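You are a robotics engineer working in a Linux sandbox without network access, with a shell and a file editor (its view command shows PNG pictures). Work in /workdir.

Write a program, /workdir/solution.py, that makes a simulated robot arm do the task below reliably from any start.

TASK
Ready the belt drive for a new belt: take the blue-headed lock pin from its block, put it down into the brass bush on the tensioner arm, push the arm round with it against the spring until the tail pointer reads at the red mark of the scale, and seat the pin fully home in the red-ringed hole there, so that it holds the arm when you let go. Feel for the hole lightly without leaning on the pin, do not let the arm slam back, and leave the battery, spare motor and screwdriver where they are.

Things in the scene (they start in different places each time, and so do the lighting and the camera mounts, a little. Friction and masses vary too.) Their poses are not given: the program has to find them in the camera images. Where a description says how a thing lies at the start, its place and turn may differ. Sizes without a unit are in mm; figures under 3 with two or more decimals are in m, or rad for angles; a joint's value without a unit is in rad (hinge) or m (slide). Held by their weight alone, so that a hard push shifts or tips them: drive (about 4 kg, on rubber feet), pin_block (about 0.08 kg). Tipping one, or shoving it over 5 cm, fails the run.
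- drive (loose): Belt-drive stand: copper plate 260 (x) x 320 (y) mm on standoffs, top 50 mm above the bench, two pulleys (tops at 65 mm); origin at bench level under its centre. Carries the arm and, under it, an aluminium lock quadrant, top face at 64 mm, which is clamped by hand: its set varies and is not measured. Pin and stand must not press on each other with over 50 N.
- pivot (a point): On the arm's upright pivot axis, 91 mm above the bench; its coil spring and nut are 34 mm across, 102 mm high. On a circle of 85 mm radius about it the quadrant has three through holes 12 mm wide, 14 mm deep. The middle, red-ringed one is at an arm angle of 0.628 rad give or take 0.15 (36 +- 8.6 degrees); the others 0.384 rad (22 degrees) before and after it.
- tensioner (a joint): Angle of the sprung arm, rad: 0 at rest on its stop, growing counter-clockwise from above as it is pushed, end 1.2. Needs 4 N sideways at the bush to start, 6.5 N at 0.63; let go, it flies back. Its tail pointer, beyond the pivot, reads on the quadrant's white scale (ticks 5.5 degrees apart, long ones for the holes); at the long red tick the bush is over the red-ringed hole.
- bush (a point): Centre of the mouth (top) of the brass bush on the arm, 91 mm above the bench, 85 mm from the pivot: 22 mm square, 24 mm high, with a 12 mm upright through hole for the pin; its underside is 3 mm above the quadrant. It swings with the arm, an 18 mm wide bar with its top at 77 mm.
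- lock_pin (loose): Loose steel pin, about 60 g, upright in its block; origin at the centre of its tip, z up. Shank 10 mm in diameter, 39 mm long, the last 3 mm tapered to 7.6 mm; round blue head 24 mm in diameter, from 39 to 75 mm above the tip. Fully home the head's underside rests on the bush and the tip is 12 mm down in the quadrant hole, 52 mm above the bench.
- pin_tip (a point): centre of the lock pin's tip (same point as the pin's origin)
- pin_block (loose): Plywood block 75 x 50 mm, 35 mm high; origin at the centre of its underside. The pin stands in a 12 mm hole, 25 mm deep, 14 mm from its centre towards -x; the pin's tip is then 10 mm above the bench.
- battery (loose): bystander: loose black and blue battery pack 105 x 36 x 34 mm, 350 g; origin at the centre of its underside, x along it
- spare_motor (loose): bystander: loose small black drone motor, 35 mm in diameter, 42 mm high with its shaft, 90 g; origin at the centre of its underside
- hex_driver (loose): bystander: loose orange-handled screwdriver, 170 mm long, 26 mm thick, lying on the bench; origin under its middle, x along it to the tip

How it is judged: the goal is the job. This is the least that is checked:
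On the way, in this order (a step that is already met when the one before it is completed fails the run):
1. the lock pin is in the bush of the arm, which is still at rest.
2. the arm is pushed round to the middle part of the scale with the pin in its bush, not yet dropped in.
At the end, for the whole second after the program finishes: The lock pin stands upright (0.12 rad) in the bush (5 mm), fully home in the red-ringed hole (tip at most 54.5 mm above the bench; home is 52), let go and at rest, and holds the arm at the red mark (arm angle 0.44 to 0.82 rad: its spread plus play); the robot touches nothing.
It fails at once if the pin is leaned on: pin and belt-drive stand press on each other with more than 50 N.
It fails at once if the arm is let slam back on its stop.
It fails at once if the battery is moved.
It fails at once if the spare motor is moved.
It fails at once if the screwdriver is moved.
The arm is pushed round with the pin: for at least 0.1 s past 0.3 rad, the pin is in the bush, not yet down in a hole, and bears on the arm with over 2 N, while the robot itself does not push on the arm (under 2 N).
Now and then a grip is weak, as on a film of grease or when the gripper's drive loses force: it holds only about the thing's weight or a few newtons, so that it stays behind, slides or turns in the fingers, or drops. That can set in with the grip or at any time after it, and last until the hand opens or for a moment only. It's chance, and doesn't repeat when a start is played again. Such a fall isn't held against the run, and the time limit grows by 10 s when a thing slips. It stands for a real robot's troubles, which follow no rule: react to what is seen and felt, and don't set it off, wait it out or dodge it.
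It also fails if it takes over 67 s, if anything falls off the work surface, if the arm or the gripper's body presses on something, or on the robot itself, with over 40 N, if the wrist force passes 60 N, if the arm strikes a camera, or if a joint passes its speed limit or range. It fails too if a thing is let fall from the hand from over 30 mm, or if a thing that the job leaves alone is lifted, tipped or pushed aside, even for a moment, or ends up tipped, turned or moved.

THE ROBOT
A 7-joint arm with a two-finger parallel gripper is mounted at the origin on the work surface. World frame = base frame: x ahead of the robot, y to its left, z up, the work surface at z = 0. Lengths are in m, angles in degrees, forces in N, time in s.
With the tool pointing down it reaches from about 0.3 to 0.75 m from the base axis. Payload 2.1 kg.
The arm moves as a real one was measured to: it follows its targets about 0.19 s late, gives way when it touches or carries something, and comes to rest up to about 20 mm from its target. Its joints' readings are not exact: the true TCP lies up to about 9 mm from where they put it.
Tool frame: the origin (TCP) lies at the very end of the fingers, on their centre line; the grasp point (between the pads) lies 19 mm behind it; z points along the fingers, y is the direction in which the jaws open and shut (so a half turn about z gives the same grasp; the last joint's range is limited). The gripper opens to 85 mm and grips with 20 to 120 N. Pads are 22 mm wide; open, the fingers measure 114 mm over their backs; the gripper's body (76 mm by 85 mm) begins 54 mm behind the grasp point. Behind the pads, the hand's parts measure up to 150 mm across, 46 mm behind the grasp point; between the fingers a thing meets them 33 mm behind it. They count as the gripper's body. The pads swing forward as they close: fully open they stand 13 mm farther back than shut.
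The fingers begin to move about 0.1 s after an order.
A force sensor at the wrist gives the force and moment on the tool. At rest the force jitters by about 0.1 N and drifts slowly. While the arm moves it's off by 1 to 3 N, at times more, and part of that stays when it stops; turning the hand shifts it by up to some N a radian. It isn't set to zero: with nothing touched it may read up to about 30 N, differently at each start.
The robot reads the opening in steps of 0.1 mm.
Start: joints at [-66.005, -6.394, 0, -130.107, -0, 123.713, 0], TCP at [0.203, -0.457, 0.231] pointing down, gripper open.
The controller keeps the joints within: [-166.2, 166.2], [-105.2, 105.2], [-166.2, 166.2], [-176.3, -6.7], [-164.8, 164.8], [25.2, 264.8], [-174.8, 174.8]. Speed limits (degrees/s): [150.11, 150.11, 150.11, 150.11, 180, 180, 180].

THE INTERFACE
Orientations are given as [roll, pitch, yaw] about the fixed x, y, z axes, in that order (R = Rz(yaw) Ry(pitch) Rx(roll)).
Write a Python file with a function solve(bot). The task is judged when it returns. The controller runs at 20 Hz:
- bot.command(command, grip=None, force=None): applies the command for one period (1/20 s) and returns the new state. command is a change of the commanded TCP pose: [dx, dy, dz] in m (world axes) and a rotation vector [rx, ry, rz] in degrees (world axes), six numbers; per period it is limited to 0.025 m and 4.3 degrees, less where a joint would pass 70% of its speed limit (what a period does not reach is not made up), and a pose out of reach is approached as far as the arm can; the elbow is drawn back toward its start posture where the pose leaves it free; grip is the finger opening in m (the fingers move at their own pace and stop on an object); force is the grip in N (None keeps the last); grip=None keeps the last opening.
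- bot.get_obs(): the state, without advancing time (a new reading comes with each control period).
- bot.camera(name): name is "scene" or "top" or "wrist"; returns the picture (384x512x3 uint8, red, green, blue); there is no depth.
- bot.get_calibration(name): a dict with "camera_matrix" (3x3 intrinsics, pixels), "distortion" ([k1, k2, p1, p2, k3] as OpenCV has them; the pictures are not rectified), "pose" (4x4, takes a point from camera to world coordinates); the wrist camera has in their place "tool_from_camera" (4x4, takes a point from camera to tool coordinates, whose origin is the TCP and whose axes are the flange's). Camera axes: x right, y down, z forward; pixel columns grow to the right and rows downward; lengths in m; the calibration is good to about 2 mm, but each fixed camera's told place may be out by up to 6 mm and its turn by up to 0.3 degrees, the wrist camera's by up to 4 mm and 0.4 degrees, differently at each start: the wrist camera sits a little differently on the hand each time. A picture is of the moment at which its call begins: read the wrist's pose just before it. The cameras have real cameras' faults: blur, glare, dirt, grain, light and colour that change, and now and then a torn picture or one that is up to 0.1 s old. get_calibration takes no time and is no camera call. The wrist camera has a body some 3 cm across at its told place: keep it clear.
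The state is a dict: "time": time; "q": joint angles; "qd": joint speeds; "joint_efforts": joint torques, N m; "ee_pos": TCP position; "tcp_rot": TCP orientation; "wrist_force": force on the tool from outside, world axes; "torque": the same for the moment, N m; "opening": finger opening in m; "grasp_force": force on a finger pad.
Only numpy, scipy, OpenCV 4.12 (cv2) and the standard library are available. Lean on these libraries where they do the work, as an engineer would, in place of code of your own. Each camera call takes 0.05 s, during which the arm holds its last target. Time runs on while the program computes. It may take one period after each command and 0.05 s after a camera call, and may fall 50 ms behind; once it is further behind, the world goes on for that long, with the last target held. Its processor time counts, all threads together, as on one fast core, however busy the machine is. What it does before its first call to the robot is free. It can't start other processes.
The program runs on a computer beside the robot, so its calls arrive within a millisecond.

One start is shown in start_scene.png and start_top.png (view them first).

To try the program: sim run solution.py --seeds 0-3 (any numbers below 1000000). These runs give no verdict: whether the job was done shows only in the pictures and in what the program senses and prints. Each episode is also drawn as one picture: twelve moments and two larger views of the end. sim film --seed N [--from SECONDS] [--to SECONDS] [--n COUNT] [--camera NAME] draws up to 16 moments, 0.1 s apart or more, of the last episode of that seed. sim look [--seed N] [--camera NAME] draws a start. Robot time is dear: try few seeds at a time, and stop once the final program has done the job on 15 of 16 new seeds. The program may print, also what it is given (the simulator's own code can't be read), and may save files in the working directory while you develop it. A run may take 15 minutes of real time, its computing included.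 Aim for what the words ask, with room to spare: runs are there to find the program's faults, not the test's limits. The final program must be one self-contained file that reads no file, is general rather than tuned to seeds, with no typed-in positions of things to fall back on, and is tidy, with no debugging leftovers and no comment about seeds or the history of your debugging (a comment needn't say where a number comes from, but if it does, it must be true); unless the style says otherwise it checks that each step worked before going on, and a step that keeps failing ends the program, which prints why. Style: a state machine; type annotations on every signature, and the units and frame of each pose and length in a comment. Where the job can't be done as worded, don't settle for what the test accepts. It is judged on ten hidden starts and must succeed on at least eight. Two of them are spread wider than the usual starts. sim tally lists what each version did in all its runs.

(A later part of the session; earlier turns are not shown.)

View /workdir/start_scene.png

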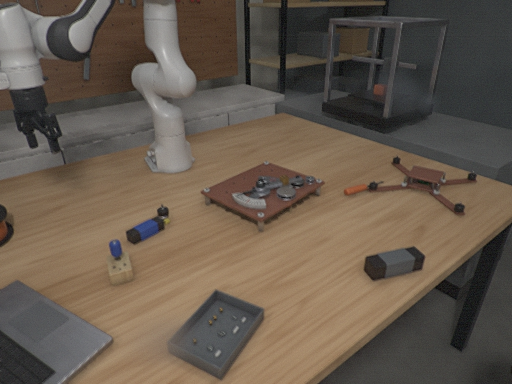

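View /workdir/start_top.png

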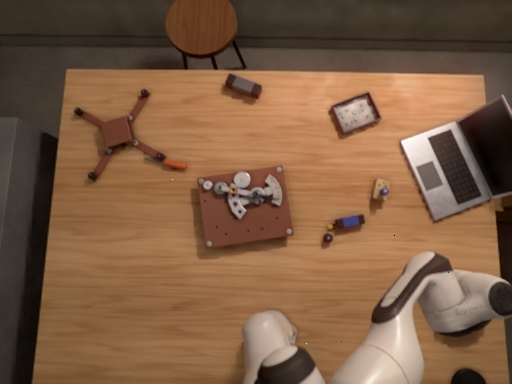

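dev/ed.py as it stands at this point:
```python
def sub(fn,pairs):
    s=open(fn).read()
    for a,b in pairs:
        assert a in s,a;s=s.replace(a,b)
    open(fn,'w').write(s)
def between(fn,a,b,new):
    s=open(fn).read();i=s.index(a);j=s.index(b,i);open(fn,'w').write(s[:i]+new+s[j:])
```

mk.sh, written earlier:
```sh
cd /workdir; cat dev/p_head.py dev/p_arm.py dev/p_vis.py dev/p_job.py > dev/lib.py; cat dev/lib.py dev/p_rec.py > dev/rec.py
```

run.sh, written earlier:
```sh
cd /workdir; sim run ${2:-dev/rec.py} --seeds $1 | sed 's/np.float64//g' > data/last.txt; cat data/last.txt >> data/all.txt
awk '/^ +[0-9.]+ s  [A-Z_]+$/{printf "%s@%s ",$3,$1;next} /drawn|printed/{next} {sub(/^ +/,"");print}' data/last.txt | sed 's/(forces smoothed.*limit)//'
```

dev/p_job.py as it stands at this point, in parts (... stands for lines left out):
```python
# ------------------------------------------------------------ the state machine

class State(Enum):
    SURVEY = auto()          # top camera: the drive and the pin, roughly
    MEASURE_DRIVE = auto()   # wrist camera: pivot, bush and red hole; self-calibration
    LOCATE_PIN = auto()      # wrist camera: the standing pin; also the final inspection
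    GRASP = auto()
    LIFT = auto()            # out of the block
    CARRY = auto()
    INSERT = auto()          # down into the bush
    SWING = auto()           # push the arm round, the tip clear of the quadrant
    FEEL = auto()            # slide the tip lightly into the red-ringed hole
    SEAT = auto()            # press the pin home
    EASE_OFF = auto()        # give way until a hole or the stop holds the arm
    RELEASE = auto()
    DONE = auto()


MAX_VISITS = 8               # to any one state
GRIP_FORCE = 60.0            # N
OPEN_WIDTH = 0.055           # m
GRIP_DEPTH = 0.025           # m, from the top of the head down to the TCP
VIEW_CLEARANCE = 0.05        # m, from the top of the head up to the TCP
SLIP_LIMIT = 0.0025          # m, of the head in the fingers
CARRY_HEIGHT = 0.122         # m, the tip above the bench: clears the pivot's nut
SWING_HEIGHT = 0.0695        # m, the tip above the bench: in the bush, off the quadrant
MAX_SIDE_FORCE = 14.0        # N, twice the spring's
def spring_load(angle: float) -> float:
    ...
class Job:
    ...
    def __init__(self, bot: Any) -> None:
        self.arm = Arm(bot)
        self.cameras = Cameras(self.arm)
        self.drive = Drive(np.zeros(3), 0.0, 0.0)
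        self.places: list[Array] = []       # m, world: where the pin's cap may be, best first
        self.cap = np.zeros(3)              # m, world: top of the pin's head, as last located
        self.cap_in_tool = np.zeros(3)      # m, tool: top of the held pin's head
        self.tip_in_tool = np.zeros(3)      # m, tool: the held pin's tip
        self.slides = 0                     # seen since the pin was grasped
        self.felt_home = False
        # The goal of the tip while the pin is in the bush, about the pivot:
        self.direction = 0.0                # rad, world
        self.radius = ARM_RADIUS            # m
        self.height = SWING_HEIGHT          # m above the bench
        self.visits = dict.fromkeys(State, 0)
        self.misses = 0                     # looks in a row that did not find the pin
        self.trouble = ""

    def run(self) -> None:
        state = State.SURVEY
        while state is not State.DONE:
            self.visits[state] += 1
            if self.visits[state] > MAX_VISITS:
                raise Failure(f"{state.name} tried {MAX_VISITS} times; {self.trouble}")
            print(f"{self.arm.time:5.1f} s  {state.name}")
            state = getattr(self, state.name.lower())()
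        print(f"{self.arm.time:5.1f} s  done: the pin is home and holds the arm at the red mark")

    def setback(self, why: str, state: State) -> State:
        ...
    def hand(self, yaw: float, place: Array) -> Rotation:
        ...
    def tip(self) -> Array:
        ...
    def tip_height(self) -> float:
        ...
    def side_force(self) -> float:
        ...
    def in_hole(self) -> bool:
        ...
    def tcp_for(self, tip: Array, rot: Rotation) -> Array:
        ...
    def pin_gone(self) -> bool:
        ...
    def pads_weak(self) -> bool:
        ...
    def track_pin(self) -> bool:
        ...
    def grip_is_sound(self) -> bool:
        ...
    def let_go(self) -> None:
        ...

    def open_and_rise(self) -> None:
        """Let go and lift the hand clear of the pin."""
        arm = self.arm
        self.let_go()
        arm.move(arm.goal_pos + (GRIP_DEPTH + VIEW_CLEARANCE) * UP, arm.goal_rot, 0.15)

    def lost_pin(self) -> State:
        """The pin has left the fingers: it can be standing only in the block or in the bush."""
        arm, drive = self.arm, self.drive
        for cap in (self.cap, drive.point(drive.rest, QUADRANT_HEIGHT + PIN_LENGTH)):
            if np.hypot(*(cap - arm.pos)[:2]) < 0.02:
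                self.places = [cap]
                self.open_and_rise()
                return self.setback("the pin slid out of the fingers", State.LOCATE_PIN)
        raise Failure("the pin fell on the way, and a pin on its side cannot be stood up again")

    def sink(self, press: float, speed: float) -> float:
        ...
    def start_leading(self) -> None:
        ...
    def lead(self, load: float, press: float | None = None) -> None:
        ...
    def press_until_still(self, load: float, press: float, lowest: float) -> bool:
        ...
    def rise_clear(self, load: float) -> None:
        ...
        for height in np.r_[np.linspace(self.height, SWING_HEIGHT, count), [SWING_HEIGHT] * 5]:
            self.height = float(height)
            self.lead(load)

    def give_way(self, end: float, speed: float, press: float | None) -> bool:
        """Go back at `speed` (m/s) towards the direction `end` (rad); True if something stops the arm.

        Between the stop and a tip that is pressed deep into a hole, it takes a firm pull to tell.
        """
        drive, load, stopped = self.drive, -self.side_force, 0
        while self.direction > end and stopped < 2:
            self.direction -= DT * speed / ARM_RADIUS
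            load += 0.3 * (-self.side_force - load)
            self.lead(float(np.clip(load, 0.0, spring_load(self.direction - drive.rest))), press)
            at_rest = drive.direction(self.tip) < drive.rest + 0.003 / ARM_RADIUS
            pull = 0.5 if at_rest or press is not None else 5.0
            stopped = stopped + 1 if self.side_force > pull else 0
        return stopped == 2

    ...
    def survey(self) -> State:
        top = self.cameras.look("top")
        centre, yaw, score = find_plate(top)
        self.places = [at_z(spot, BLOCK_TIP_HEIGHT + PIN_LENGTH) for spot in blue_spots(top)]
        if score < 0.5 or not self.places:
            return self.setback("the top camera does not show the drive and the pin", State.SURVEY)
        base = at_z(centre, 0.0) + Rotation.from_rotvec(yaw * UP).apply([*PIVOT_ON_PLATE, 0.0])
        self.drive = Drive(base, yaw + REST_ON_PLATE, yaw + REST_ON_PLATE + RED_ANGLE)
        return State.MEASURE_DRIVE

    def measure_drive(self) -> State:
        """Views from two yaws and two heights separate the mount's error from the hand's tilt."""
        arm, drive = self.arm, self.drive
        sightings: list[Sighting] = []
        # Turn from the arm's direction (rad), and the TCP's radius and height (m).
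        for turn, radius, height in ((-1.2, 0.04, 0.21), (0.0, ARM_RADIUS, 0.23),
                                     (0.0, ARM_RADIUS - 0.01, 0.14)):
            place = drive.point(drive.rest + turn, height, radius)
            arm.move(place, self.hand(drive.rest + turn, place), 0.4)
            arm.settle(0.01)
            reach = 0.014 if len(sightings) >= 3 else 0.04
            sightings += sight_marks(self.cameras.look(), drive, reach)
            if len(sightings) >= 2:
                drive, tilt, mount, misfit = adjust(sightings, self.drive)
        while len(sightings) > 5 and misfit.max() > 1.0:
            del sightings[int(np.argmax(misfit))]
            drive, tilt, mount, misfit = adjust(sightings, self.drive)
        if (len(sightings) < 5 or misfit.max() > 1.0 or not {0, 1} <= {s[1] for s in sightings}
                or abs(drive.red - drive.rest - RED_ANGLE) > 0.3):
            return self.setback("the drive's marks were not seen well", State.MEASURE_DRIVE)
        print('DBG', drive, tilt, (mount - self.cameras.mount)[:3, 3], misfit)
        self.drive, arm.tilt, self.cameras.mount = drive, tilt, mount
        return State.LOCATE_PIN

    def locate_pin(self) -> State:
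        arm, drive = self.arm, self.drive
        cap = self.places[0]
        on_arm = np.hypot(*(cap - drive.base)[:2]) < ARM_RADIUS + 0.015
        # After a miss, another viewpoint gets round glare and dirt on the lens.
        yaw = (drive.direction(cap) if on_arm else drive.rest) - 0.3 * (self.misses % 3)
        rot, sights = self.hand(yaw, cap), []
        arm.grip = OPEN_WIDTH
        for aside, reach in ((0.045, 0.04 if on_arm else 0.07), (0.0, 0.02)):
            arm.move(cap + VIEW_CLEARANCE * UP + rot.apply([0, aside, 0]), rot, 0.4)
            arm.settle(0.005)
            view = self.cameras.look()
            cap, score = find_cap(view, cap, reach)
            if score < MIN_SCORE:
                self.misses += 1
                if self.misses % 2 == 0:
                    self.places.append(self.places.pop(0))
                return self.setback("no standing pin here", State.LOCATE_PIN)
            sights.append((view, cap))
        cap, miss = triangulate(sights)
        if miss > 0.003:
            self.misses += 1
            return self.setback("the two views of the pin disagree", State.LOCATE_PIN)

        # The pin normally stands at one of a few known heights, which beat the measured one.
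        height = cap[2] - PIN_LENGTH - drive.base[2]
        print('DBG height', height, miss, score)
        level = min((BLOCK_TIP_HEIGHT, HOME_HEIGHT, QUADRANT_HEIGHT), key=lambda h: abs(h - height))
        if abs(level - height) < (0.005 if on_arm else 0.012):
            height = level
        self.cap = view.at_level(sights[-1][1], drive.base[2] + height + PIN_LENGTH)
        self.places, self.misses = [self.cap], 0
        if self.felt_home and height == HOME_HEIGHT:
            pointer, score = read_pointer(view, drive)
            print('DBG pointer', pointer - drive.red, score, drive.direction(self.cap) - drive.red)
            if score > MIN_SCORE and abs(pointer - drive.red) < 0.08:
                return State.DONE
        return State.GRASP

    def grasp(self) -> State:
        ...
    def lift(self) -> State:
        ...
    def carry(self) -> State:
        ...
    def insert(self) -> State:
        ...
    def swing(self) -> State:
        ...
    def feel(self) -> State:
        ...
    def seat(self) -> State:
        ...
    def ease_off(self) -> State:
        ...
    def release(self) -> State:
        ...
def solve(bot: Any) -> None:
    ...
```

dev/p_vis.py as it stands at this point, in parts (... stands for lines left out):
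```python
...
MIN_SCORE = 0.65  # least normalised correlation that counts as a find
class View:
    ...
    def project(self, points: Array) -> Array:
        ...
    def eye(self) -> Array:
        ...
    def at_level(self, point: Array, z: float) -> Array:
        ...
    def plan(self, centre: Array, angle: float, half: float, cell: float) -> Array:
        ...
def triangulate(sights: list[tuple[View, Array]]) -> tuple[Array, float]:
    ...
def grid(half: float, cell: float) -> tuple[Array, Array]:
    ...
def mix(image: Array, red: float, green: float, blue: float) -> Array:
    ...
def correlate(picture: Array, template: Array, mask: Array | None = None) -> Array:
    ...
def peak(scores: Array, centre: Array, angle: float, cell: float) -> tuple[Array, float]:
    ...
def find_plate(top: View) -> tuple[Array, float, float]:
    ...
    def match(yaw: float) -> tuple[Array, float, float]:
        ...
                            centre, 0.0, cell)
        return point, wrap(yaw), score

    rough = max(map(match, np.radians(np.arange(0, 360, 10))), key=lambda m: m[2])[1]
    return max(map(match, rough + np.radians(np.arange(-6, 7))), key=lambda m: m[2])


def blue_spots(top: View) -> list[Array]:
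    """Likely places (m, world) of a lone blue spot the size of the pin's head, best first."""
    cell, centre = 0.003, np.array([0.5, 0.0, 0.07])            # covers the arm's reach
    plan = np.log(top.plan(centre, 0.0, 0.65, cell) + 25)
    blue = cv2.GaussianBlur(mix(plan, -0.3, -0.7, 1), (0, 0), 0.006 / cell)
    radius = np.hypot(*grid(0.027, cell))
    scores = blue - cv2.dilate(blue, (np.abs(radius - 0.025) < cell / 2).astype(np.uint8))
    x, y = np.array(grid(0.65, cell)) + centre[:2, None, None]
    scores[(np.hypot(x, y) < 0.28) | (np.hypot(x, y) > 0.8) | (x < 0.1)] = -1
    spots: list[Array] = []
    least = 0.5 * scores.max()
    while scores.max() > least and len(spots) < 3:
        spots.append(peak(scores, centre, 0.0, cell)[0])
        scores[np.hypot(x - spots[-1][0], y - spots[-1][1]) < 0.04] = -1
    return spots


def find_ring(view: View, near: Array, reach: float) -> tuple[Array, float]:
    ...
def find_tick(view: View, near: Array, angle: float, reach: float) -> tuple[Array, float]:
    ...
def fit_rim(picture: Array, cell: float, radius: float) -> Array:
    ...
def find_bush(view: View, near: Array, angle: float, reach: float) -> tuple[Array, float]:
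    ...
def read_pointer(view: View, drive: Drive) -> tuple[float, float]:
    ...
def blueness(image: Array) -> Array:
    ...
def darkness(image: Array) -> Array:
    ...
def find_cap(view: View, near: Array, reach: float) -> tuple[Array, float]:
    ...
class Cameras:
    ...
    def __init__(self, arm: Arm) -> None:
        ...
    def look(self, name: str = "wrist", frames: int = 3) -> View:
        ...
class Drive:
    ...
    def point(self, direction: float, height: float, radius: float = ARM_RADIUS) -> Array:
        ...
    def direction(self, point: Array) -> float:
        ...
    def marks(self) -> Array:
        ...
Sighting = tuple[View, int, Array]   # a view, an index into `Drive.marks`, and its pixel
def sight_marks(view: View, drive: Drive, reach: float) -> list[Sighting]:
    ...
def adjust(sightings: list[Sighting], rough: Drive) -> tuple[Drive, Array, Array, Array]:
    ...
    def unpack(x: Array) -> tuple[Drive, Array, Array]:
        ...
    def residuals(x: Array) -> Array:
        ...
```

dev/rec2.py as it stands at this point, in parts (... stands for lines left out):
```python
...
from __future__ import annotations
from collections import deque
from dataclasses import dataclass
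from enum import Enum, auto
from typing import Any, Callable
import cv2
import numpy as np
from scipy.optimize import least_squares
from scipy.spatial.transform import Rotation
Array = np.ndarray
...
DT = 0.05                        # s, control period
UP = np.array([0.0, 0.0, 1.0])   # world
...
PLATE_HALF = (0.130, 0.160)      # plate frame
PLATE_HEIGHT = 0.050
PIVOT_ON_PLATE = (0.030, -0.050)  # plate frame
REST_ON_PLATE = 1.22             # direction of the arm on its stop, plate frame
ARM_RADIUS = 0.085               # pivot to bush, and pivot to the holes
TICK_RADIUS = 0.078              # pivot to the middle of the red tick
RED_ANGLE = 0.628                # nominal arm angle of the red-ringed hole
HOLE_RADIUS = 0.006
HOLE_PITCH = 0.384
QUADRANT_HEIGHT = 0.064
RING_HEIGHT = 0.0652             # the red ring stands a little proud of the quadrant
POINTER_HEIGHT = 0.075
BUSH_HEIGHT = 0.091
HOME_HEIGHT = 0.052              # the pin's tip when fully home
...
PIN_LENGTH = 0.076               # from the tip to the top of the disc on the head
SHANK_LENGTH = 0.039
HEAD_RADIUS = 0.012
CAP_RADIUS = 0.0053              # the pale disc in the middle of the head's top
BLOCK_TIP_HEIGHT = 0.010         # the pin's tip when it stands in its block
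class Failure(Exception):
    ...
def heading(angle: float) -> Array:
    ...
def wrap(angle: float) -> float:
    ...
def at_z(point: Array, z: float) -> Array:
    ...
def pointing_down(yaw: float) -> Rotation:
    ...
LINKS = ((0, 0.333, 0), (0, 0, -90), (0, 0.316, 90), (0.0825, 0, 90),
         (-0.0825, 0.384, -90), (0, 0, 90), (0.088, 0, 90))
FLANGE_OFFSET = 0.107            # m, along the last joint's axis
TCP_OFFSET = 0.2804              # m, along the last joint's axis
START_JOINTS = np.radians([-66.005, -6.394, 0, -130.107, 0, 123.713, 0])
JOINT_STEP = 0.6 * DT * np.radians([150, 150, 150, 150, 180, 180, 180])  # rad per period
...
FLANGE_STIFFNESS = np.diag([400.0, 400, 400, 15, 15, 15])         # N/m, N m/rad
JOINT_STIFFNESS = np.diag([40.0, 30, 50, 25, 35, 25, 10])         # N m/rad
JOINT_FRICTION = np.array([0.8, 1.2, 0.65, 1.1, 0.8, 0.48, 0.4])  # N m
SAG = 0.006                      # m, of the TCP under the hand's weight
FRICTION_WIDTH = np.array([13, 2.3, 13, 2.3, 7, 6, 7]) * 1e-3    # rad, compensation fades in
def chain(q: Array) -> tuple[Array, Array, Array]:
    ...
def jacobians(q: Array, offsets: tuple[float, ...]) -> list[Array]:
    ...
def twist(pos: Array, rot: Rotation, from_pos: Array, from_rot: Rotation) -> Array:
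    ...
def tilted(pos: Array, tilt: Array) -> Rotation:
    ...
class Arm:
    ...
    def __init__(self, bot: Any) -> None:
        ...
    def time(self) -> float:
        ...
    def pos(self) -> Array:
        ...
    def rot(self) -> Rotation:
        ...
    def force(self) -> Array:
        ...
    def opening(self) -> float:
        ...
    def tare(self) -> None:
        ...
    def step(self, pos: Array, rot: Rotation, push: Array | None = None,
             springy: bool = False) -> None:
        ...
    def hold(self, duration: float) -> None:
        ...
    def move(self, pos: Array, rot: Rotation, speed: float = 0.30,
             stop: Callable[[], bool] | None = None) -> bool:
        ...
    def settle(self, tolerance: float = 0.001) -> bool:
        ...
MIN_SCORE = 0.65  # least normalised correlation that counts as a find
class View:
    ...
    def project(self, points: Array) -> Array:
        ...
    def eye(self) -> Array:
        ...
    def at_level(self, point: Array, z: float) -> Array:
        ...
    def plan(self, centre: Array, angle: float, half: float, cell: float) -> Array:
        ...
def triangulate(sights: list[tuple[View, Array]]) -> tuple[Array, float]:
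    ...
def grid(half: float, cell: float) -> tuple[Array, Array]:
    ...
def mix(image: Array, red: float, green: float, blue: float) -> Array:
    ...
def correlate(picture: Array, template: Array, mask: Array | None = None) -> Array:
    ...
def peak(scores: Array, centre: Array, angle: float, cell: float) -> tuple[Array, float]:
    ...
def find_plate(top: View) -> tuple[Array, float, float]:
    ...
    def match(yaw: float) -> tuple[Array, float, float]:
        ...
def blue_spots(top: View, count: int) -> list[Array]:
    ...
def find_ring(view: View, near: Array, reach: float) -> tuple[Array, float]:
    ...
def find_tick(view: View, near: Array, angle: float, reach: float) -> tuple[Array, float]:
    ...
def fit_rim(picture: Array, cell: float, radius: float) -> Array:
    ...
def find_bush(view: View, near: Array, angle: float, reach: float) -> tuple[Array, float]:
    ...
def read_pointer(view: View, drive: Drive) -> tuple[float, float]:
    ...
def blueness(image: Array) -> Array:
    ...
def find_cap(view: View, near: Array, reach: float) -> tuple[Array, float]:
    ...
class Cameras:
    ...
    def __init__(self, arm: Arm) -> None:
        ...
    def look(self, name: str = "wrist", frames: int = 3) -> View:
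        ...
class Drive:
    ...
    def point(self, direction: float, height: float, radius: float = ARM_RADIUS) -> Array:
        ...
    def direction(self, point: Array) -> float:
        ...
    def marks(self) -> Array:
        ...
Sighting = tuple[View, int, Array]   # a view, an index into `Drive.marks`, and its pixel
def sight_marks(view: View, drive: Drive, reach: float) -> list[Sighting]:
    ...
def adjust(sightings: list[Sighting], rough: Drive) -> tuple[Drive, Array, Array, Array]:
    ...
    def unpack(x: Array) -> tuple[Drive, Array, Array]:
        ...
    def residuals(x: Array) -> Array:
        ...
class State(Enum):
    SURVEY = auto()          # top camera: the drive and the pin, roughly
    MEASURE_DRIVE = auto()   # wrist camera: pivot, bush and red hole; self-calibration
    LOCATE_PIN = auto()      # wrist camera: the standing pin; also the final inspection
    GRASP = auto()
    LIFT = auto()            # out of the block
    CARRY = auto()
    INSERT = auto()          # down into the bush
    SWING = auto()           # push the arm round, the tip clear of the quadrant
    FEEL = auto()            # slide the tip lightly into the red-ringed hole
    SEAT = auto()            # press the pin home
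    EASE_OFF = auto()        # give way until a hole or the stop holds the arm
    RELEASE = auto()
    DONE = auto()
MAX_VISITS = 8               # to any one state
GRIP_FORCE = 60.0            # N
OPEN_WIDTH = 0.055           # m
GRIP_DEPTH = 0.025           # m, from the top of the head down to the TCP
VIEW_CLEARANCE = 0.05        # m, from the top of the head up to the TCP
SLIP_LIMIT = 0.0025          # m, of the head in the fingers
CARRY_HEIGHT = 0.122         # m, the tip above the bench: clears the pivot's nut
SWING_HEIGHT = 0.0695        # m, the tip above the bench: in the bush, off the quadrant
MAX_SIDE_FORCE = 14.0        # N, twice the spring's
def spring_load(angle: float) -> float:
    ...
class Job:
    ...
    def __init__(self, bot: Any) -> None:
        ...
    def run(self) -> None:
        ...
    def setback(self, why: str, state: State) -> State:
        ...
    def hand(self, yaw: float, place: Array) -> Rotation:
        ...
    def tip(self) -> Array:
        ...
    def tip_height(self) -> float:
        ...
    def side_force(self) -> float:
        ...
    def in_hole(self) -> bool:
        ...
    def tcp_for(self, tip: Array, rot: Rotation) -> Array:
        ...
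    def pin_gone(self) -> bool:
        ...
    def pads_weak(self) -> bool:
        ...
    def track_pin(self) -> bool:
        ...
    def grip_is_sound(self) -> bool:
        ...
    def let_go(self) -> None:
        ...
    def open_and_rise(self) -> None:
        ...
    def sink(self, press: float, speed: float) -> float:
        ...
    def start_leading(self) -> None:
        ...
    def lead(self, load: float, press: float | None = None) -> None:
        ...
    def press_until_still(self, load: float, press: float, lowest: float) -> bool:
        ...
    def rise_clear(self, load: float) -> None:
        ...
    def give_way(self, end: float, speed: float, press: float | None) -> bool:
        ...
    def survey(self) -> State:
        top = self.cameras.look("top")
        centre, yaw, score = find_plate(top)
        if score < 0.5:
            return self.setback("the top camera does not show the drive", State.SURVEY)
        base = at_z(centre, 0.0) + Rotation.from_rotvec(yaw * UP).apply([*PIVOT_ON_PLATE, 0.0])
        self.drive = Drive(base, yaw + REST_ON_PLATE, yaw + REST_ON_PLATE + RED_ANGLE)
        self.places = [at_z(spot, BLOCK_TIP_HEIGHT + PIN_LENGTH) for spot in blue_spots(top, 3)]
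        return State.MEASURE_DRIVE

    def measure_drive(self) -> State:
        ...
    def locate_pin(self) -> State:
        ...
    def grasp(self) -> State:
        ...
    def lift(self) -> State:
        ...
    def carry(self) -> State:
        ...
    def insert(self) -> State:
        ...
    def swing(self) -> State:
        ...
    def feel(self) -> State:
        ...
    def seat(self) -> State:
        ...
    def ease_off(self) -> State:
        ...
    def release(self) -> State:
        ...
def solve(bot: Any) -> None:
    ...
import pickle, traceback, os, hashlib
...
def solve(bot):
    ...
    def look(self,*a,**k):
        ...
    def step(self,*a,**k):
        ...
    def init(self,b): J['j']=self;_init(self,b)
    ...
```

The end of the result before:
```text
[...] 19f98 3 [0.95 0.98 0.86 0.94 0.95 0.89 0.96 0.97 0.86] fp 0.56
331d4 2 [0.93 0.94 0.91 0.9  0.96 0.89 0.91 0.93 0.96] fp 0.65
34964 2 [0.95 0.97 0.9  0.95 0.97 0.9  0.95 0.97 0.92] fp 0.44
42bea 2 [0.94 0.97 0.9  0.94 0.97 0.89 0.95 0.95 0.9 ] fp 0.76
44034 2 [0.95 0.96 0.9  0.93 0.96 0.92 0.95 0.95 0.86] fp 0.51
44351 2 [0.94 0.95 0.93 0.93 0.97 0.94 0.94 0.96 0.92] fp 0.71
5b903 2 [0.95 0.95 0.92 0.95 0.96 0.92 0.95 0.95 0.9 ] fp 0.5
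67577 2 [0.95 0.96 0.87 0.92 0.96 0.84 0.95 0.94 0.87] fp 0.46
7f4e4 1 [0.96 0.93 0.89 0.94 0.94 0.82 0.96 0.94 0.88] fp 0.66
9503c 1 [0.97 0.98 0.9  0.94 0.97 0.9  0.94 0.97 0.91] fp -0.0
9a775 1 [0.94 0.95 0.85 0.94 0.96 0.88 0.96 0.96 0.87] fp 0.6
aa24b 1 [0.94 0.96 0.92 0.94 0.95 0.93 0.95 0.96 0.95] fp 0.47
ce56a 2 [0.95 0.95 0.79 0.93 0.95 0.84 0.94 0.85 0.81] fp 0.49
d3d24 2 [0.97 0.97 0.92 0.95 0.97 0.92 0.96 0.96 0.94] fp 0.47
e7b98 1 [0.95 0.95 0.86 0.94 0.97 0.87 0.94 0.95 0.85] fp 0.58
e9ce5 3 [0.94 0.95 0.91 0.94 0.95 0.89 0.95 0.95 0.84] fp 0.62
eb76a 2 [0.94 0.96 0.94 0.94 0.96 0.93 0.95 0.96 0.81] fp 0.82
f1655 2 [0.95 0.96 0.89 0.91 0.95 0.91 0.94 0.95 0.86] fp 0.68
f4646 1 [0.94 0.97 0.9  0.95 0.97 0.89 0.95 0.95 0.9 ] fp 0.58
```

```bash
cd /workdir; python3 - <<'E'
import sys;sys.path.insert(0,'dev')
from ed import *
J='dev/p_job.py'
between(J,'''        cap, miss = triangulate''','''        self.cap = view.at''','''        cap, miss = triangulate(sights)
        height = float(cap[2] - PIN_LENGTH - drive.base[2])     # m, of the tip
        print('DBG height', height, miss, score)
        # The pin normally stands at a known height, which is surer than the measured one.
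        levels = (HOME_HEIGHT, QUADRANT_HEIGHT) if on_arm else (BLOCK_TIP_HEIGHT,)
        level = min(levels, key=lambda level: abs(level - height))
        if miss > 0.003 or abs(level - height) > 0.015:
            return self.missed_pin()
        if abs(level - height) < 0.005:
            height = level
''')
between(J,'''                self.misses += 1
''','            sights.append','''                return self.missed_pin()
''')
sub(J,[('''    def lost_pin(''','''    def missed_pin(self) -> State:
        """Look again; every second time, at the next likely place."""
        self.misses += 1
        if self.misses % 2 == 0:
            self.places.append(self.places.pop(0))
        return self.setback("no standing pin was seen", State.LOCATE_PIN)

    def lost_pin(''')])
E
sh dev/mk.sh
(cat dev/rec.py; cat <<'E'
_lift=Job.lift
def lift(self):
    s=_lift(self);self.tip_in_tool=self.tip_in_tool+[.004,-.003,0];return s
Job.lift=lift
E
) > dev/fa.py
(cat dev/rec.py; cat <<'E'
_feel=Job.feel
def feel(self):
    if self.visits[State.FEEL]==1:
        self.press_until_still(6,8,.058);return self.setback('injected',State.EASE_OFF)
    return _feel(self)
Job.feel=feel
E
) > dev/fb.py
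(cat dev/rec.py; cat <<'E'
_ins,_rel=Job.insert,Job.release
def insert(self):
    self.drive.red-=HOLE_PITCH;return _ins(self)
def release(self):
    if self.visits[State.RELEASE]==1:self.drive.red+=HOLE_PITCH
    return _rel(self)
Job.insert,Job.release=insert,release
E
) > dev/fc.py
sh dev/run.sh 17 dev/fa.py; sh dev/run.sh 20 dev/fb.py; sh dev/run.sh 21 dev/fc.py
```

```text
seed 17: ran (33.98 s, 0.13 s of it while the program computed)
peaks : {'wrist_N': 10.66, 'joint_speed': 0.32}
SURVEY@0.0 MEASURE_DRIVE@0.1 DBG Drive(base=array([0.5215, 0.0294, 0.0027]), rest=(1.1409876023087449), red=(1.8604026279799601)) [ 0.0199  0.0011 -0.005 ] [0.0007 0.0001 0.    ] [0.1044 0.1166 0.1481 0.0976 0.1457 0.0727 0.0283 0.2027 0.2103]
LOCATE_PIN@7.4 DBG height 0.009848334713653524 0.00024251252299816757 0.9540680050849915
GRASP@11.3 DBG [ 0.0001  0.0004 -0.0244] 0.9322943687438965 0.021924
LIFT@13.8 CARRY@15.2 INSERT@17.6 DBG spiral 0.0011883569084194853
SWING@20.8 FEEL@23.7 DBG top 0.06420285561616983
DBG hole 0.004786860577381482 0.08836049691954664
SEAT@26.2 DBG home 0.05191969123931023
EASE_OFF@27.5 DBG eased -0.0035809427709408916
RELEASE@28.6 LOCATE_PIN@29.6 DBG height 0.05280720976692077 0.00016315042432522072 0.9150341153144836
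DBG pointer -0.01933215447758463 0.8844571113586426 -0.06310111206148439
32.6 s  done: the pin is home and holds the arm at the red mark
saved data/r_9503c.pkl
1 run
seed 20: ran (52.97 s, 0.07 s of it while the program computed)
peaks : {'wrist_N': 10.94, 'joint_speed': 0.32}
SURVEY@0.0 MEASURE_DRIVE@0.1 DBG Drive(base=array([0.5666, 0.0765, 0.0016]), rest=(1.2370414645204115), red=(1.900803956536665)) [ 0.0222  0.0061 -0.0017] [-0.001  -0.0001  0.    ] [0.0873 0.083  0.0404 0.1254 0.1172 0.1397 0.1756 0.1736 0.23  ]
LOCATE_PIN@8.1 DBG height 0.011268227384982458 0.000640587380069809 0.9624559283256531
GRASP@12.8 DBG [ 0.0002 -0.0009 -0.0248] 0.9132311940193176 0.02204
LIFT@15.2 CARRY@16.7 INSERT@20.2 DBG spiral 0.0
SWING@23.6 FEEL@26.4 27.6 s    injected
EASE_OFF@27.6 DBG back -7.2955890453823e-05 0.06476994956178658
RELEASE@33.1 LOCATE_PIN@34.2 DBG height 0.06522547839641002 0.00026719827628623587 0.9587814807891846
GRASP@36.8 DBG [ 0.0003 -0.0009 -0.0249] 0.9448887705802917 0.022156
SWING@39.1 FEEL@42.8 DBG top 0.0628496231393966
DBG hole 0.0026825368993749267 0.08574609916538811
SEAT@45.2 DBG home 0.0518844299792421
EASE_OFF@46.5 DBG eased -0.003071866791178526
RELEASE@47.5 LOCATE_PIN@48.6 DBG height 0.05373161457778641 0.00041703355657867 0.9611065983772278
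DBG pointer -0.007634924227945872 0.8082921504974365 -0.056237727437616014
51.6 s  done: the pin is home and holds the arm at the red mark
saved data/r_27850.pkl
1 run
seed 21: ran (48.37 s, 0.17 s of it while the program computed)
peaks : {'wrist_N': 10.25, 'joint_speed': 0.32}
SURVEY@0.0 MEASURE_DRIVE@0.1 DBG Drive(base=array([0.57  , 0.0536, 0.0011]), rest=(0.9670391996635856), red=(1.5954280733968935)) [ 0.0226  0.0017 -0.0046] [0.0008 0.0005 0.    ] [0.0955 0.0721 0.0685 0.0653 0.168  0.1511 0.1312 0.1716 0.1131]
LOCATE_PIN@7.9 DBG height 0.010761262779736073 0.00037729441854442386 0.8980721235275269
GRASP@12.0 14.8 s    the grip is weak
GRASP@14.8 DBG [-0.0003  0.0003 -0.0243] 0.8085707426071167 0.02204
LIFT@16.0 CARRY@17.4 INSERT@20.5 DBG spiral 0.0
SWING@23.6 FEEL@25.0 DBG top 0.06380659956661285
DBG hole 0.0014642511759138655 0.08461507292425315
SEAT@27.2 DBG home 0.05193498092240077
EASE_OFF@28.6 DBG eased -0.002699022219960321
RELEASE@29.4 LOCATE_PIN@30.4 DBG height 0.053288527568976396 0.000248368261747856 0.9229211211204529
DBG pointer 0.1014131687534292 -0.032217297703027725 -0.43117406859232266
GRASP@33.0 DBG [ 0.0002  0.0005 -0.0254] 0.9242125153541565 0.022272
SWING@35.4 FEEL@39.0 DBG top 0.06283080339533957
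DBG hole -0.0009078908733839731 0.08555862660140418
SEAT@41.4 DBG home 0.05212247644648034
EASE_OFF@42.8 DBG eased -0.0012066602719092857
RELEASE@43.3 LOCATE_PIN@44.4 DBG height 0.05325589202503042 0.0002991281114943672 0.9465011358261108
DBG pointer -0.05293692926037408 0.6681649684906006 -0.05997621906242734
47.0 s  done: the pin is home and holds the arm at the red mark
saved data/r_26a75.pkl
1 run
```

```bash
cd /workdir; python3 - <<'E'
import sys;sys.path.insert(0,'dev')
from ed import *
V='dev/p_vis.py';J='dev/p_job.py'
sub(V,[('''def blue_spots(top: View) -> list[Array]:
    """Likely places (m, world) of a lone blue spot the size of the pin's head, best first."""
''','''def blue_spots(tops: list[View]) -> list[Array]:
    """Likely places (m, world) of a lone blue spot the size of the pin's head, best first."""
'''),
('''    plan = np.log(top.plan(centre, 0.0, 0.65, cell) + 25)
    blue = cv2.GaussianBlur(mix(plan, -0.3, -0.7, 1), (0, 0), 0.006 / cell)
    radius = np.hypot(*grid(0.027, cell))
    scores = blue - cv2.dilate(blue, (np.abs(radius - 0.025) < cell / 2).astype(np.uint8))
    x, y = np.array(grid(0.65, cell)) + centre[:2, None, None]
''','''    surround = (np.abs(np.hypot(*grid(0.027, cell)) - 0.025) < cell / 2).astype(np.uint8)
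    x, y = np.array(grid(0.65, cell)) + centre[:2, None, None]
    scores = np.zeros(x.shape)
    for top in tops:
        plan = np.log(top.plan(centre, 0.0, 0.65, cell) + 25)
        blue = cv2.GaussianBlur(mix(plan, -0.3, -0.7, 1), (0, 0), 0.006 / cell)
        scores = np.maximum(scores, blue - cv2.dilate(blue, surround))
''')])
sub(J,[('''        self.places = [at_z(spot, BLOCK_TIP_HEIGHT + PIN_LENGTH) for spot in blue_spots(top)]
        if score < 0.5 or not self.places:
            return self.setback("the top camera does not show the drive and the pin", State.SURVEY)
''','''        if score < 0.5:
            return self.setback("the top camera does not show the drive", State.SURVEY)
        self.tops = [top]
'''),
('''        self.drive, arm.tilt, self.cameras.mount = drive, tilt, mount
        return State.LOCATE_PIN
''','''        self.drive, arm.tilt, self.cameras.mount = drive, tilt, mount
        return State.SPOT_PIN

    def spot_pin(self) -> State:
        """The robot may hide the pin from the top camera in one pose, but hardly in two."""
        self.tops.append(self.cameras.look("top"))
        level = self.drive.base[2] + BLOCK_TIP_HEIGHT + PIN_LENGTH
        self.places = [at_z(spot, level) for spot in blue_spots(self.tops)]
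        if not self.places:
            return self.setback("the top camera does not show the pin", State.SPOT_PIN)
        return State.LOCATE_PIN
'''),
('# top camera: the drive and the pin, roughly','# top camera: the drive, roughly'),
('    LOCATE_PIN = auto() ','    SPOT_PIN = auto()        # top camera: the pin, roughly\n    LOCATE_PIN = auto() '),
('        self.places: list','        self.tops: list[View] = []\n        self.places: list'),
('''            if score > MIN_SCORE and abs(pointer - drive.red) < 0.08:
''','''            off_red = max(abs(pointer - drive.red), abs(drive.direction(self.cap) - drive.red))
            if score > 0.3 and off_red < HOLE_PITCH / 3:
'''),
('''            print(f"{self.arm.time:5.1f} s  {state.name}")
''','''            if self.felt_home and state is State.GRASP and self.arm.time > LAST_REGRASP:
                raise Failure("the pin felt home, but the camera has not confirmed it in time")
            print(f"{self.arm.time:5.1f} s  {state.name}")
'''),
('GRIP_FORCE = 60','LAST_REGRASP = 56.0          # s, to press a seated pin again and still end in time\nGRIP_FORCE = 60'),
('''        Between the stop and a tip that is pressed deep into a hole, it takes a firm pull to tell.
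''','''        At the stop, or with the pin pressed into a hole by `press` (N), it is enough that the
        spring's load is gone. Anywhere else the arm must resist a firm pull.
'''),
('''        """Go back at `speed` (m/s) towards the direction `end` (rad); True if something stops the arm.
''','''        """Go back at `speed` (m/s) to the direction `end` (rad); True if the arm stops first.
'''),
])
E
sh dev/mk.sh; grep -v "print('DBG" dev/lib.py > solution.py; python3 -c "import solution"; awk 'length>100{print FILENAME":"NR": "length}' solution.py; sed -n '/the state machine/,$p' solution.py; wc -l solution.py
```

```text
solution.py:294: 101
solution.py:430: 101
solution.py:659: 102
solution.py:780: 102
solution.py:940: 103
# ------------------------------------------------------------ the state machine

class State(Enum):
    SURVEY = auto()          # top camera: the drive, roughly
    MEASURE_DRIVE = auto()   # wrist camera: pivot, bush and red hole; self-calibration
    SPOT_PIN = auto()        # top camera: the pin, roughly
    LOCATE_PIN = auto()      # wrist camera: the standing pin; also the final inspection
    GRASP = auto()
    LIFT = auto()            # out of the block
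    CARRY = auto()
    INSERT = auto()          # down into the bush
    SWING = auto()           # push the arm round, the tip clear of the quadrant
    FEEL = auto()            # slide the tip lightly into the red-ringed hole
    SEAT = auto()            # press the pin home
    EASE_OFF = auto()        # give way until a hole or the stop holds the arm
    RELEASE = auto()
    DONE = auto()


MAX_VISITS = 8               # to any one state
LAST_REGRASP = 56.0          # s, to press a seated pin again and still end in time
GRIP_FORCE = 60.0            # N
OPEN_WIDTH = 0.055           # m
GRIP_DEPTH = 0.025           # m, from the top of the head down to the TCP
VIEW_CLEARANCE = 0.05        # m, from the top of the head up to the TCP
SLIP_LIMIT = 0.0025          # m, of the head in the fingers
CARRY_HEIGHT = 0.122         # m, the tip above the bench: clears the pivot's nut
SWING_HEIGHT = 0.0695        # m, the tip above the bench: in the bush, off the quadrant
MAX_SIDE_FORCE = 14.0        # N, twice the spring's


def spring_load(angle: float) -> float:
    """Sideways force (N) at the bush that holds the arm at `angle` (rad) from its stop."""
    return 4.0 + 4.0 * max(angle, 0.0)


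class Job:
    """Each state is a method that does one step, checks it and returns the next state."""

    def __init__(self, bot: Any) -> None:
        self.arm = Arm(bot)
        self.cameras = Cameras(self.arm)
        self.drive = Drive(np.zeros(3), 0.0, 0.0)
        self.tops: list[View] = []
        self.places: list[Array] = []       # m, world: where the pin's cap may be, best first
        self.cap = np.zeros(3)              # m, world: top of the pin's head, as last located
        self.cap_in_tool = np.zeros(3)      # m, tool: top of the held pin's head
        self.tip_in_tool = np.zeros(3)      # m, tool: the held pin's tip
        self.slides = 0                     # seen since the pin was grasped
        self.felt_home = False
        # The goal of the tip while the pin is in the bush, about the pivot:
        self.direction = 0.0                # rad, world
        self.radius = ARM_RADIUS            # m
        self.height = SWING_HEIGHT          # m above the bench
        self.visits = dict.fromkeys(State, 0)
        self.misses = 0                     # looks in a row that did not find the pin
        self.trouble = ""

    def run(self) -> None:
        state = State.SURVEY
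        while state is not State.DONE:
            self.visits[state] += 1
            if self.visits[state] > MAX_VISITS:
                raise Failure(f"{state.name} tried {MAX_VISITS} times; {self.trouble}")
            if self.felt_home and state is State.GRASP and self.arm.time > LAST_REGRASP:
                raise Failure("the pin felt home, but the camera has not confirmed it in time")
            print(f"{self.arm.time:5.1f} s  {state.name}")
            state = getattr(self, state.name.lower())()
        print(f"{self.arm.time:5.1f} s  done: the pin is home and holds the arm at the red mark")

    def setback(self, why: str, state: State) -> State:
        """Report what went wrong and name the state that deals with it."""
        self.trouble = why
        print(f"{self.arm.time:5.1f} s    {why}")
        return state

    # -- the hand and the pin in it

    def hand(self, yaw: float, place: Array) -> Rotation:
        """Fingers down, as near `yaw` (rad, world) as the last joint allows at `place` (m, world)."""
        bearing = np.arctan2(place[1], place[0])
        return pointing_down(bearing + float(np.clip(yaw - bearing, -2.7, 2.7)))

    @property
    def tip(self) -> Array:
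        """The held pin's tip (m, world)."""
        return self.arm.pos + self.arm.rot.apply(self.tip_in_tool)

    @property
    def tip_height(self) -> float:
        """The held pin's tip above the bench (m)."""
        return float(self.tip[2] - self.drive.base[2])

    @property
    def side_force(self) -> float:
        """Force (N) on the hand along the arc, positive away from the stop."""
        return float(self.arm.force @ heading(self.direction + np.pi / 2))

    def in_hole(self) -> bool:
        """The tip is below the quadrant's face by well over the length of its taper."""
        return self.tip_height < QUADRANT_HEIGHT - 0.006

    def tcp_for(self, tip: Array, rot: Rotation) -> Array:
        """The TCP (m, world) that puts the tip at `tip` (m, world) with the hand at `rot`."""
        return tip - rot.apply(self.tip_in_tool)

    def pin_gone(self) -> bool:
        return self.arm.opening < HEAD_RADIUS

    def pads_weak(self) -> bool:
        return bool(self.arm.obs["grasp_force"] < 0.6 * GRIP_FORCE)

    def track_pin(self) -> bool:
        """Look at the pin in the fingers and follow any slide; False if it is gone.

        A pin that the fingers feel but the camera cannot make out is taken not to have moved.
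        """
        for frames in (1, 3):
            view = self.cameras.look(frames=frames)
            cap, score = find_cap(view, (view.tool @ np.r_[self.cap_in_tool, 1])[:3], 0.02)
            eye = view.mount[:3, 3]                                          # m, tool
            ray = np.linalg.solve(view.tool, np.r_[cap, 1])[:3] - eye        # m, tool
            # A slide along the pin's axis keeps the cap's tool x.
            shift = eye + ray * (self.cap_in_tool[0] - eye[0]) / ray[0] - self.cap_in_tool
            if score > MIN_SCORE and np.linalg.norm(shift) < SLIP_LIMIT:
                break
        else:
            if score > MIN_SCORE:
                print(f"{self.arm.time:5.1f} s    the pin slid {1000 * abs(shift[2]):.0f} mm "
                      f"{'down' if shift[2] > 0 else 'up'} in the fingers")
                self.slides += 1
                self.cap_in_tool = self.cap_in_tool + shift
                self.tip_in_tool = self.tip_in_tool + shift
        return not self.pin_gone()

    def grip_is_sound(self) -> bool:
        """The pads press, and the pin has slid once at most and is still held well."""
        return (self.track_pin() and not self.pads_weak() and self.slides <= 1
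                and abs(self.cap_in_tool[2] + GRIP_DEPTH) < 0.008)

    def let_go(self) -> None:
        """Open the fingers where the hand is."""
        arm = self.arm
        arm.goal_pos, arm.grip = arm.pos, OPEN_WIDTH
        for _ in range(20):
            arm.hold(DT)
            if arm.opening > OPEN_WIDTH - 0.005:
                break
        else:
            raise Failure("the fingers do not open")

    def open_and_rise(self) -> None:
        """Let go and lift the hand clear of the pin."""
        arm = self.arm
        self.let_go()
        arm.move(arm.goal_pos + (GRIP_DEPTH + VIEW_CLEARANCE) * UP, arm.goal_rot, 0.15)

    def missed_pin(self) -> State:
        """Look again; every second time, at the next likely place."""
        self.misses += 1
        if self.misses % 2 == 0:
            self.places.append(self.places.pop(0))
        return self.setback("no standing pin was seen", State.LOCATE_PIN)

    def lost_pin(self) -> State:
        """The pin has left the fingers: it can be standing only in the block or in the bush."""
        arm, drive = self.arm, self.drive
        for cap in (self.cap, drive.point(drive.rest, QUADRANT_HEIGHT + PIN_LENGTH)):
            if np.hypot(*(cap - arm.pos)[:2]) < 0.02:
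                self.places = [cap]
                self.open_and_rise()
                return self.setback("the pin slid out of the fingers", State.LOCATE_PIN)
        raise Failure("the pin fell on the way, and a pin on its side cannot be stood up again")

    def sink(self, press: float, speed: float) -> float:
        """This period's descent (m), at up to `speed` (m/s), to press down with `press` (N)."""
        return DT * float(np.clip(0.004 * (press - self.arm.force[2]), -speed, speed))

    def start_leading(self) -> None:
        """Take the tip's present place as the goal that `lead` serves."""
        self.direction, self.height = self.drive.direction(self.tip), self.tip_height
        self.radius = float(np.hypot(*(self.tip - self.drive.base)[:2]))

    def lead(self, load: float, press: float | None = None) -> None:
        """One period with the pin in the bush, against a spring `load` (N).

        The hand turns with the arm so that a pad, not friction, takes the load, and it
        yields along the arm. With `press` (N) the tip sinks until it meets that force.
        """
        arm = self.arm
        outward = float(arm.force @ heading(self.direction))
        self.radius += DT * 0.001 * (outward - np.clip(outward, -1.0, 1.0))
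        if press is not None:
            self.height = max(self.height - self.sink(press, 0.014), self.tip_height - 0.016)
        goal = self.drive.point(self.direction, self.height, self.radius)
        rot = self.hand(self.direction, goal)
        arm.step(self.tcp_for(goal, rot), rot, push=load * heading(self.direction + np.pi / 2),
                 springy=press is not None)

    def press_until_still(self, load: float, press: float, lowest: float) -> bool:
        """Sink until something bears `press` (N); False if nothing does above `lowest` (m height)."""
        recent: deque[float] = deque(maxlen=5)
        for _ in range(80):
            self.lead(load, press)
            recent.append(self.tip_height)
            if self.tip_height < lowest:
                break
            if len(recent) == 5 and np.ptp(recent) < 0.0003 and self.arm.force[2] > 0.8 * press:
                return True
        return False

    def rise_clear(self, load: float) -> None:
        """Bring the tip to its swinging height, against a spring `load` (N)."""
        count = 2 + int(abs(SWING_HEIGHT - self.height) / (0.015 * DT))
        for height in np.r_[np.linspace(self.height, SWING_HEIGHT, count), [SWING_HEIGHT] * 5]:
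            self.height = float(height)
            self.lead(load)

    def give_way(self, end: float, speed: float, press: float | None) -> bool:
        """Go back at `speed` (m/s) to the direction `end` (rad); True if the arm stops first.

        At the stop, or with the pin pressed into a hole by `press` (N), it is enough that the
        spring's load is gone. Anywhere else the arm must resist a firm pull.
        """
        drive, load, stopped = self.drive, -self.side_force, 0
        while self.direction > end and stopped < 2:
            self.direction -= DT * speed / ARM_RADIUS
            load += 0.3 * (-self.side_force - load)
            self.lead(float(np.clip(load, 0.0, spring_load(self.direction - drive.rest))), press)
            at_rest = drive.direction(self.tip) < drive.rest + 0.003 / ARM_RADIUS
            pull = 0.5 if at_rest or press is not None else 5.0
            stopped = stopped + 1 if self.side_force > pull else 0
        return stopped == 2

    # -- the states

    def survey(self) -> State:
        top = self.cameras.look("top")
        centre, yaw, score = find_plate(top)
        if score < 0.5:
            return self.setback("the top camera does not show the drive", State.SURVEY)
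        self.tops = [top]
        base = at_z(centre, 0.0) + Rotation.from_rotvec(yaw * UP).apply([*PIVOT_ON_PLATE, 0.0])
        self.drive = Drive(base, yaw + REST_ON_PLATE, yaw + REST_ON_PLATE + RED_ANGLE)
        return State.MEASURE_DRIVE

    def measure_drive(self) -> State:
        """Views from two yaws and two heights separate the mount's error from the hand's tilt."""
        arm, drive = self.arm, self.drive
        sightings: list[Sighting] = []
        # Turn from the arm's direction (rad), and the TCP's radius and height (m).
        for turn, radius, height in ((-1.2, 0.04, 0.21), (0.0, ARM_RADIUS, 0.23),
                                     (0.0, ARM_RADIUS - 0.01, 0.14)):
            place = drive.point(drive.rest + turn, height, radius)
            arm.move(place, self.hand(drive.rest + turn, place), 0.4)
            arm.settle(0.01)
            reach = 0.014 if len(sightings) >= 3 else 0.04
            sightings += sight_marks(self.cameras.look(), drive, reach)
            if len(sightings) >= 2:
                drive, tilt, mount, misfit = adjust(sightings, self.drive)
        while len(sightings) > 5 and misfit.max() > 1.0:
            del sightings[int(np.argmax(misfit))]
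            drive, tilt, mount, misfit = adjust(sightings, self.drive)
        if (len(sightings) < 5 or misfit.max() > 1.0 or not {0, 1} <= {s[1] for s in sightings}
                or abs(drive.red - drive.rest - RED_ANGLE) > 0.3):
            return self.setback("the drive's marks were not seen well", State.MEASURE_DRIVE)
        self.drive, arm.tilt, self.cameras.mount = drive, tilt, mount
        return State.SPOT_PIN

    def spot_pin(self) -> State:
        """The robot may hide the pin from the top camera in one pose, but hardly in two."""
        self.tops.append(self.cameras.look("top"))
        level = self.drive.base[2] + BLOCK_TIP_HEIGHT + PIN_LENGTH
        self.places = [at_z(spot, level) for spot in blue_spots(self.tops)]
        if not self.places:
            return self.setback("the top camera does not show the pin", State.SPOT_PIN)
        return State.LOCATE_PIN

    def locate_pin(self) -> State:
        arm, drive = self.arm, self.drive
        cap = self.places[0]
        on_arm = np.hypot(*(cap - drive.base)[:2]) < ARM_RADIUS + 0.015
        # After a miss, another viewpoint gets round glare and dirt on the lens.
        yaw = (drive.direction(cap) if on_arm else drive.rest) - 0.3 * (self.misses % 3)
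        rot, sights = self.hand(yaw, cap), []
        arm.grip = OPEN_WIDTH
        for aside, reach in ((0.045, 0.04 if on_arm else 0.07), (0.0, 0.02)):
            arm.move(cap + VIEW_CLEARANCE * UP + rot.apply([0, aside, 0]), rot, 0.4)
            arm.settle(0.005)
            view = self.cameras.look()
            cap, score = find_cap(view, cap, reach)
            if score < MIN_SCORE:
                return self.missed_pin()
            sights.append((view, cap))
        cap, miss = triangulate(sights)
        height = float(cap[2] - PIN_LENGTH - drive.base[2])     # m, of the tip
        # The pin normally stands at a known height, which is surer than the measured one.
        levels = (HOME_HEIGHT, QUADRANT_HEIGHT) if on_arm else (BLOCK_TIP_HEIGHT,)
        level = min(levels, key=lambda level: abs(level - height))
        if miss > 0.003 or abs(level - height) > 0.015:
            return self.missed_pin()
        if abs(level - height) < 0.005:
            height = level
        self.cap = view.at_level(sights[-1][1], drive.base[2] + height + PIN_LENGTH)
        self.places, self.misses = [self.cap], 0
        if self.felt_home and height == HOME_HEIGHT:
            pointer, score = read_pointer(view, drive)
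            off_red = max(abs(pointer - drive.red), abs(drive.direction(self.cap) - drive.red))
            if score > 0.3 and off_red < HOLE_PITCH / 3:
                return State.DONE
        return State.GRASP

    def grasp(self) -> State:
        arm, drive = self.arm, self.drive
        self.felt_home, self.slides = False, 0
        arm.tare()
        if not arm.move(self.cap - GRIP_DEPTH * UP, arm.goal_rot, 0.1, lambda: arm.force[2] > 8):
            self.open_and_rise()
            return self.setback("the fingers met something on the way down", State.LOCATE_PIN)
        arm.settle(0.0015)
        arm.tare()
        arm.grip, arm.grip_force = 0.0, GRIP_FORCE
        arm.hold(0.6)
        cap, score = find_cap(self.cameras.look(), self.cap, 0.012)
        if score < MIN_SCORE:
            cap = self.cap
        if abs(arm.opening - 2 * HEAD_RADIUS) > 0.005:
            self.open_and_rise()
            return self.setback("the fingers did not close on the head", State.LOCATE_PIN)
        if self.pads_weak():
            self.cap = cap
            self.let_go()
            return self.setback("the grip is weak", State.GRASP)
        self.cap_in_tool = arm.rot.inv().apply(cap - arm.pos)
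        self.tip_in_tool = arm.rot.inv().apply(cap - PIN_LENGTH * UP - arm.pos)
        self.start_leading()
        if abs(self.radius - ARM_RADIUS) > 0.01 or self.height < HOME_HEIGHT - 0.01:
            return State.LIFT
        in_red_hole = (abs(self.direction - drive.red) < HOLE_PITCH / 3
                       and self.height < QUADRANT_HEIGHT - 0.003)
        return State.SEAT if in_red_hole else State.SWING

    def lift(self) -> State:
        arm = self.arm
        start = arm.goal_pos
        arm.move(start + 0.018 * UP, arm.goal_rot, 0.06)    # the tip is still in its hole
        arm.hold(0.1)
        if not self.grip_is_sound() or self.slides:
            arm.move(start, arm.goal_rot, 0.05, lambda: arm.force[2] > 3)
            self.open_and_rise()
            return self.setback("the pin did not come with the fingers", State.LOCATE_PIN)
        tip = at_z(self.tip, self.drive.base[2] + CARRY_HEIGHT)
        arm.move(self.tcp_for(tip, arm.goal_rot), arm.goal_rot, 0.2, self.pin_gone)
        return State.CARRY

    def carry(self) -> State:
        arm, drive = self.arm, self.drive
        rot = self.hand(drive.rest, drive.point(drive.rest, 0.0))
        for height, speed in ((CARRY_HEIGHT, 0.3), (BUSH_HEIGHT + 0.007, 0.08)):
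            if not self.pin_gone():
                arm.move(self.tcp_for(drive.point(drive.rest, height), rot), rot, speed, self.pin_gone)
            if not self.track_pin():
                return self.lost_pin()
        return State.INSERT

    def insert(self) -> State:
        arm, drive, rot = self.arm, self.drive, self.arm.goal_rot
        mouth = drive.point(drive.rest, BUSH_HEIGHT)
        goal = mouth + 0.007 * UP           # m, world: the tip's goal
        arm.move(self.tcp_for(goal, rot), rot, 0.08)
        arm.settle()
        arm.tare()
        # If the tip lands on the rim, it slides out along a spiral until it drops in.
        turn, pitch = 0.0, 0.0028 / (2 * np.pi)             # rad, m/rad
        recent: deque[float] = deque(maxlen=4)
        for _ in range(200):
            recent.append(self.tip_height)
            if self.tip_height < BUSH_HEIGHT - 0.005:
                if not self.track_pin():
                    return self.lost_pin()
                if self.tip_height < BUSH_HEIGHT - 0.004:
                    break
                goal[2] = self.tip[2]
            touching = arm.force[2] > 1.5
            if touching and np.ptp(recent) < 0.0005:
                turn += DT * 0.010 / max(pitch * turn, 0.0015)
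            goal = at_z(mouth + pitch * turn * heading(turn), goal[2] - self.sink(3.0, 0.014))
            arm.step(self.tcp_for(goal, rot), rot, springy=touching)
            if pitch * turn > 0.0075:
                break
        if self.tip_height > BUSH_HEIGHT - 0.004:
            arm.move(arm.pos + 0.02 * UP, rot, 0.08)
            return self.setback("the pin did not find the bush", State.CARRY)

        self.start_leading()
        for _ in range(60):
            self.height = max(self.height - self.sink(6.0, 0.02), SWING_HEIGHT)
            self.lead(0.0)
            if self.tip_height < SWING_HEIGHT + 0.0015:
                break
        else:
            return self.setback("the pin sticks in the bush", State.EASE_OFF)
        if not self.grip_is_sound():
            return self.setback("the grip is weak", State.EASE_OFF)
        return State.SWING

    def swing(self) -> State:
        drive = self.drive
        self.start_leading()
        start, end = self.direction, drive.red - 0.006 / ARM_RADIUS
        load = spring_load(start - drive.rest)
        for part in np.linspace(np.clip(-self.side_force, 0.0, load), load, 6):
            self.lead(part)
        if abs(self.tip_height - SWING_HEIGHT) > 0.002:     # it stood in a hole, or it slid
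            self.rise_clear(load)
            if not self.grip_is_sound() or self.tip_height < QUADRANT_HEIGHT + 0.001:
                return self.setback("the pin did not rise with the fingers", State.EASE_OFF)
        self.height = SWING_HEIGHT

        count = 10 + int(abs(end - start) * ARM_RADIUS / (0.025 * DT))
        for u in np.arange(1, count + 1) / count:
            self.direction = start + (end - start) * u * u * (3 - 2 * u)
            self.lead(spring_load(self.direction - drive.rest))
            if abs(self.side_force) > MAX_SIDE_FORCE or self.arm.opening > 2 * HEAD_RADIUS + 0.003:
                return self.setback("the pin caught or the fingers gave way", State.EASE_OFF)
        if not self.grip_is_sound():
            return self.setback("the grip is weak", State.EASE_OFF)
        if self.side_force > -2.5:
            return self.setback("the arm does not bear on the pin", State.EASE_OFF)
        return State.FEEL

    def feel(self) -> State:
        drive = self.drive
        load, slides = spring_load(drive.red - drive.rest), self.slides
        landed = self.press_until_still(load, 4.5, QUADRANT_HEIGHT - 0.005)
        top = self.tip_height
        dropped = top < QUADRANT_HEIGHT - 0.005
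        # Slide across the hole's place and back: m along the arc from it, and N of pressure.
        for stop, press in ((0.007, 4.5), (-0.008, 6.0), (0.011, 7.5)):
            end = drive.red + stop / ARM_RADIUS
            count = 2 + int(abs(end - self.direction) * ARM_RADIUS / (0.007 * DT))
            for direction in np.linspace(self.direction, end, count):
                if dropped or self.pads_weak() or abs(self.side_force) > MAX_SIDE_FORCE:
                    break
                self.direction = direction
                self.lead(load, press)
                dropped = self.tip_height < min(top, QUADRANT_HEIGHT + 0.002) - 0.002
        if not self.grip_is_sound():
            return self.setback("the grip is weak", State.EASE_OFF)
        if self.slides > slides:
            return self.setback("the fingers sank, not the pin", State.SWING)
        if not dropped:
            return self.setback("the tip did not find the hole", State.EASE_OFF)
        if landed and abs(top - QUADRANT_HEIGHT) < 0.004:       # the touch gauges the tip
            self.tip_in_tool[2] += top - QUADRANT_HEIGHT
            self.height -= top - QUADRANT_HEIGHT
        self.direction = drive.direction(self.tip)
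        return State.SEAT

    def seat(self) -> State:
        drive, slides = self.drive, self.slides
        stopped = self.press_until_still(spring_load(drive.red - drive.rest), 10.0,
                                         HOME_HEIGHT - 0.004)
        if not self.grip_is_sound():
            return self.setback("the grip is weak", State.EASE_OFF)
        if self.slides > slides:
            return self.setback("the fingers sank, not the pin",
                                State.SEAT if self.in_hole() else State.SWING)
        if not stopped or self.tip_height > HOME_HEIGHT + 0.0015:
            return self.setback("the pin did not go fully home", State.EASE_OFF)
        self.felt_home = True
        return State.EASE_OFF

    def ease_off(self) -> State:
        """Follow the spring back until a hole or the stop holds the arm; only then let go."""
        drive = self.drive
        if not self.felt_home:
            self.track_pin()
        start = self.direction = drive.direction(self.tip)
        if self.in_hole() and self.give_way(start - 0.015 / ARM_RADIUS, 0.008, 4.0):
            return State.RELEASE
        # A tip that only just catches a hole would jump out when let go: keep it off the quadrant.
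        self.felt_home = False
        self.start_leading()
        self.rise_clear(float(np.clip(-self.side_force, 0.0, MAX_SIDE_FORCE / 2)))
        if not self.give_way(drive.rest + 0.007 / ARM_RADIUS, 0.02, None):
            self.give_way(drive.rest - 0.012 / ARM_RADIUS, 0.008, None)
        if drive.direction(self.tip) < drive.rest + 0.003 / ARM_RADIUS:
            self.direction = drive.rest
            self.press_until_still(0.0, 2.5, HOME_HEIGHT - 0.003)      # set the pin down
        return State.RELEASE

    def release(self) -> State:
        self.places = [self.tip + PIN_LENGTH * UP]
        self.open_and_rise()
        return State.LOCATE_PIN


def solve(bot: Any) -> None:
    try:
        Job(bot).run()
    except Failure as failure:
        print(f"stopped: {failure}")
1082 solution.py
```

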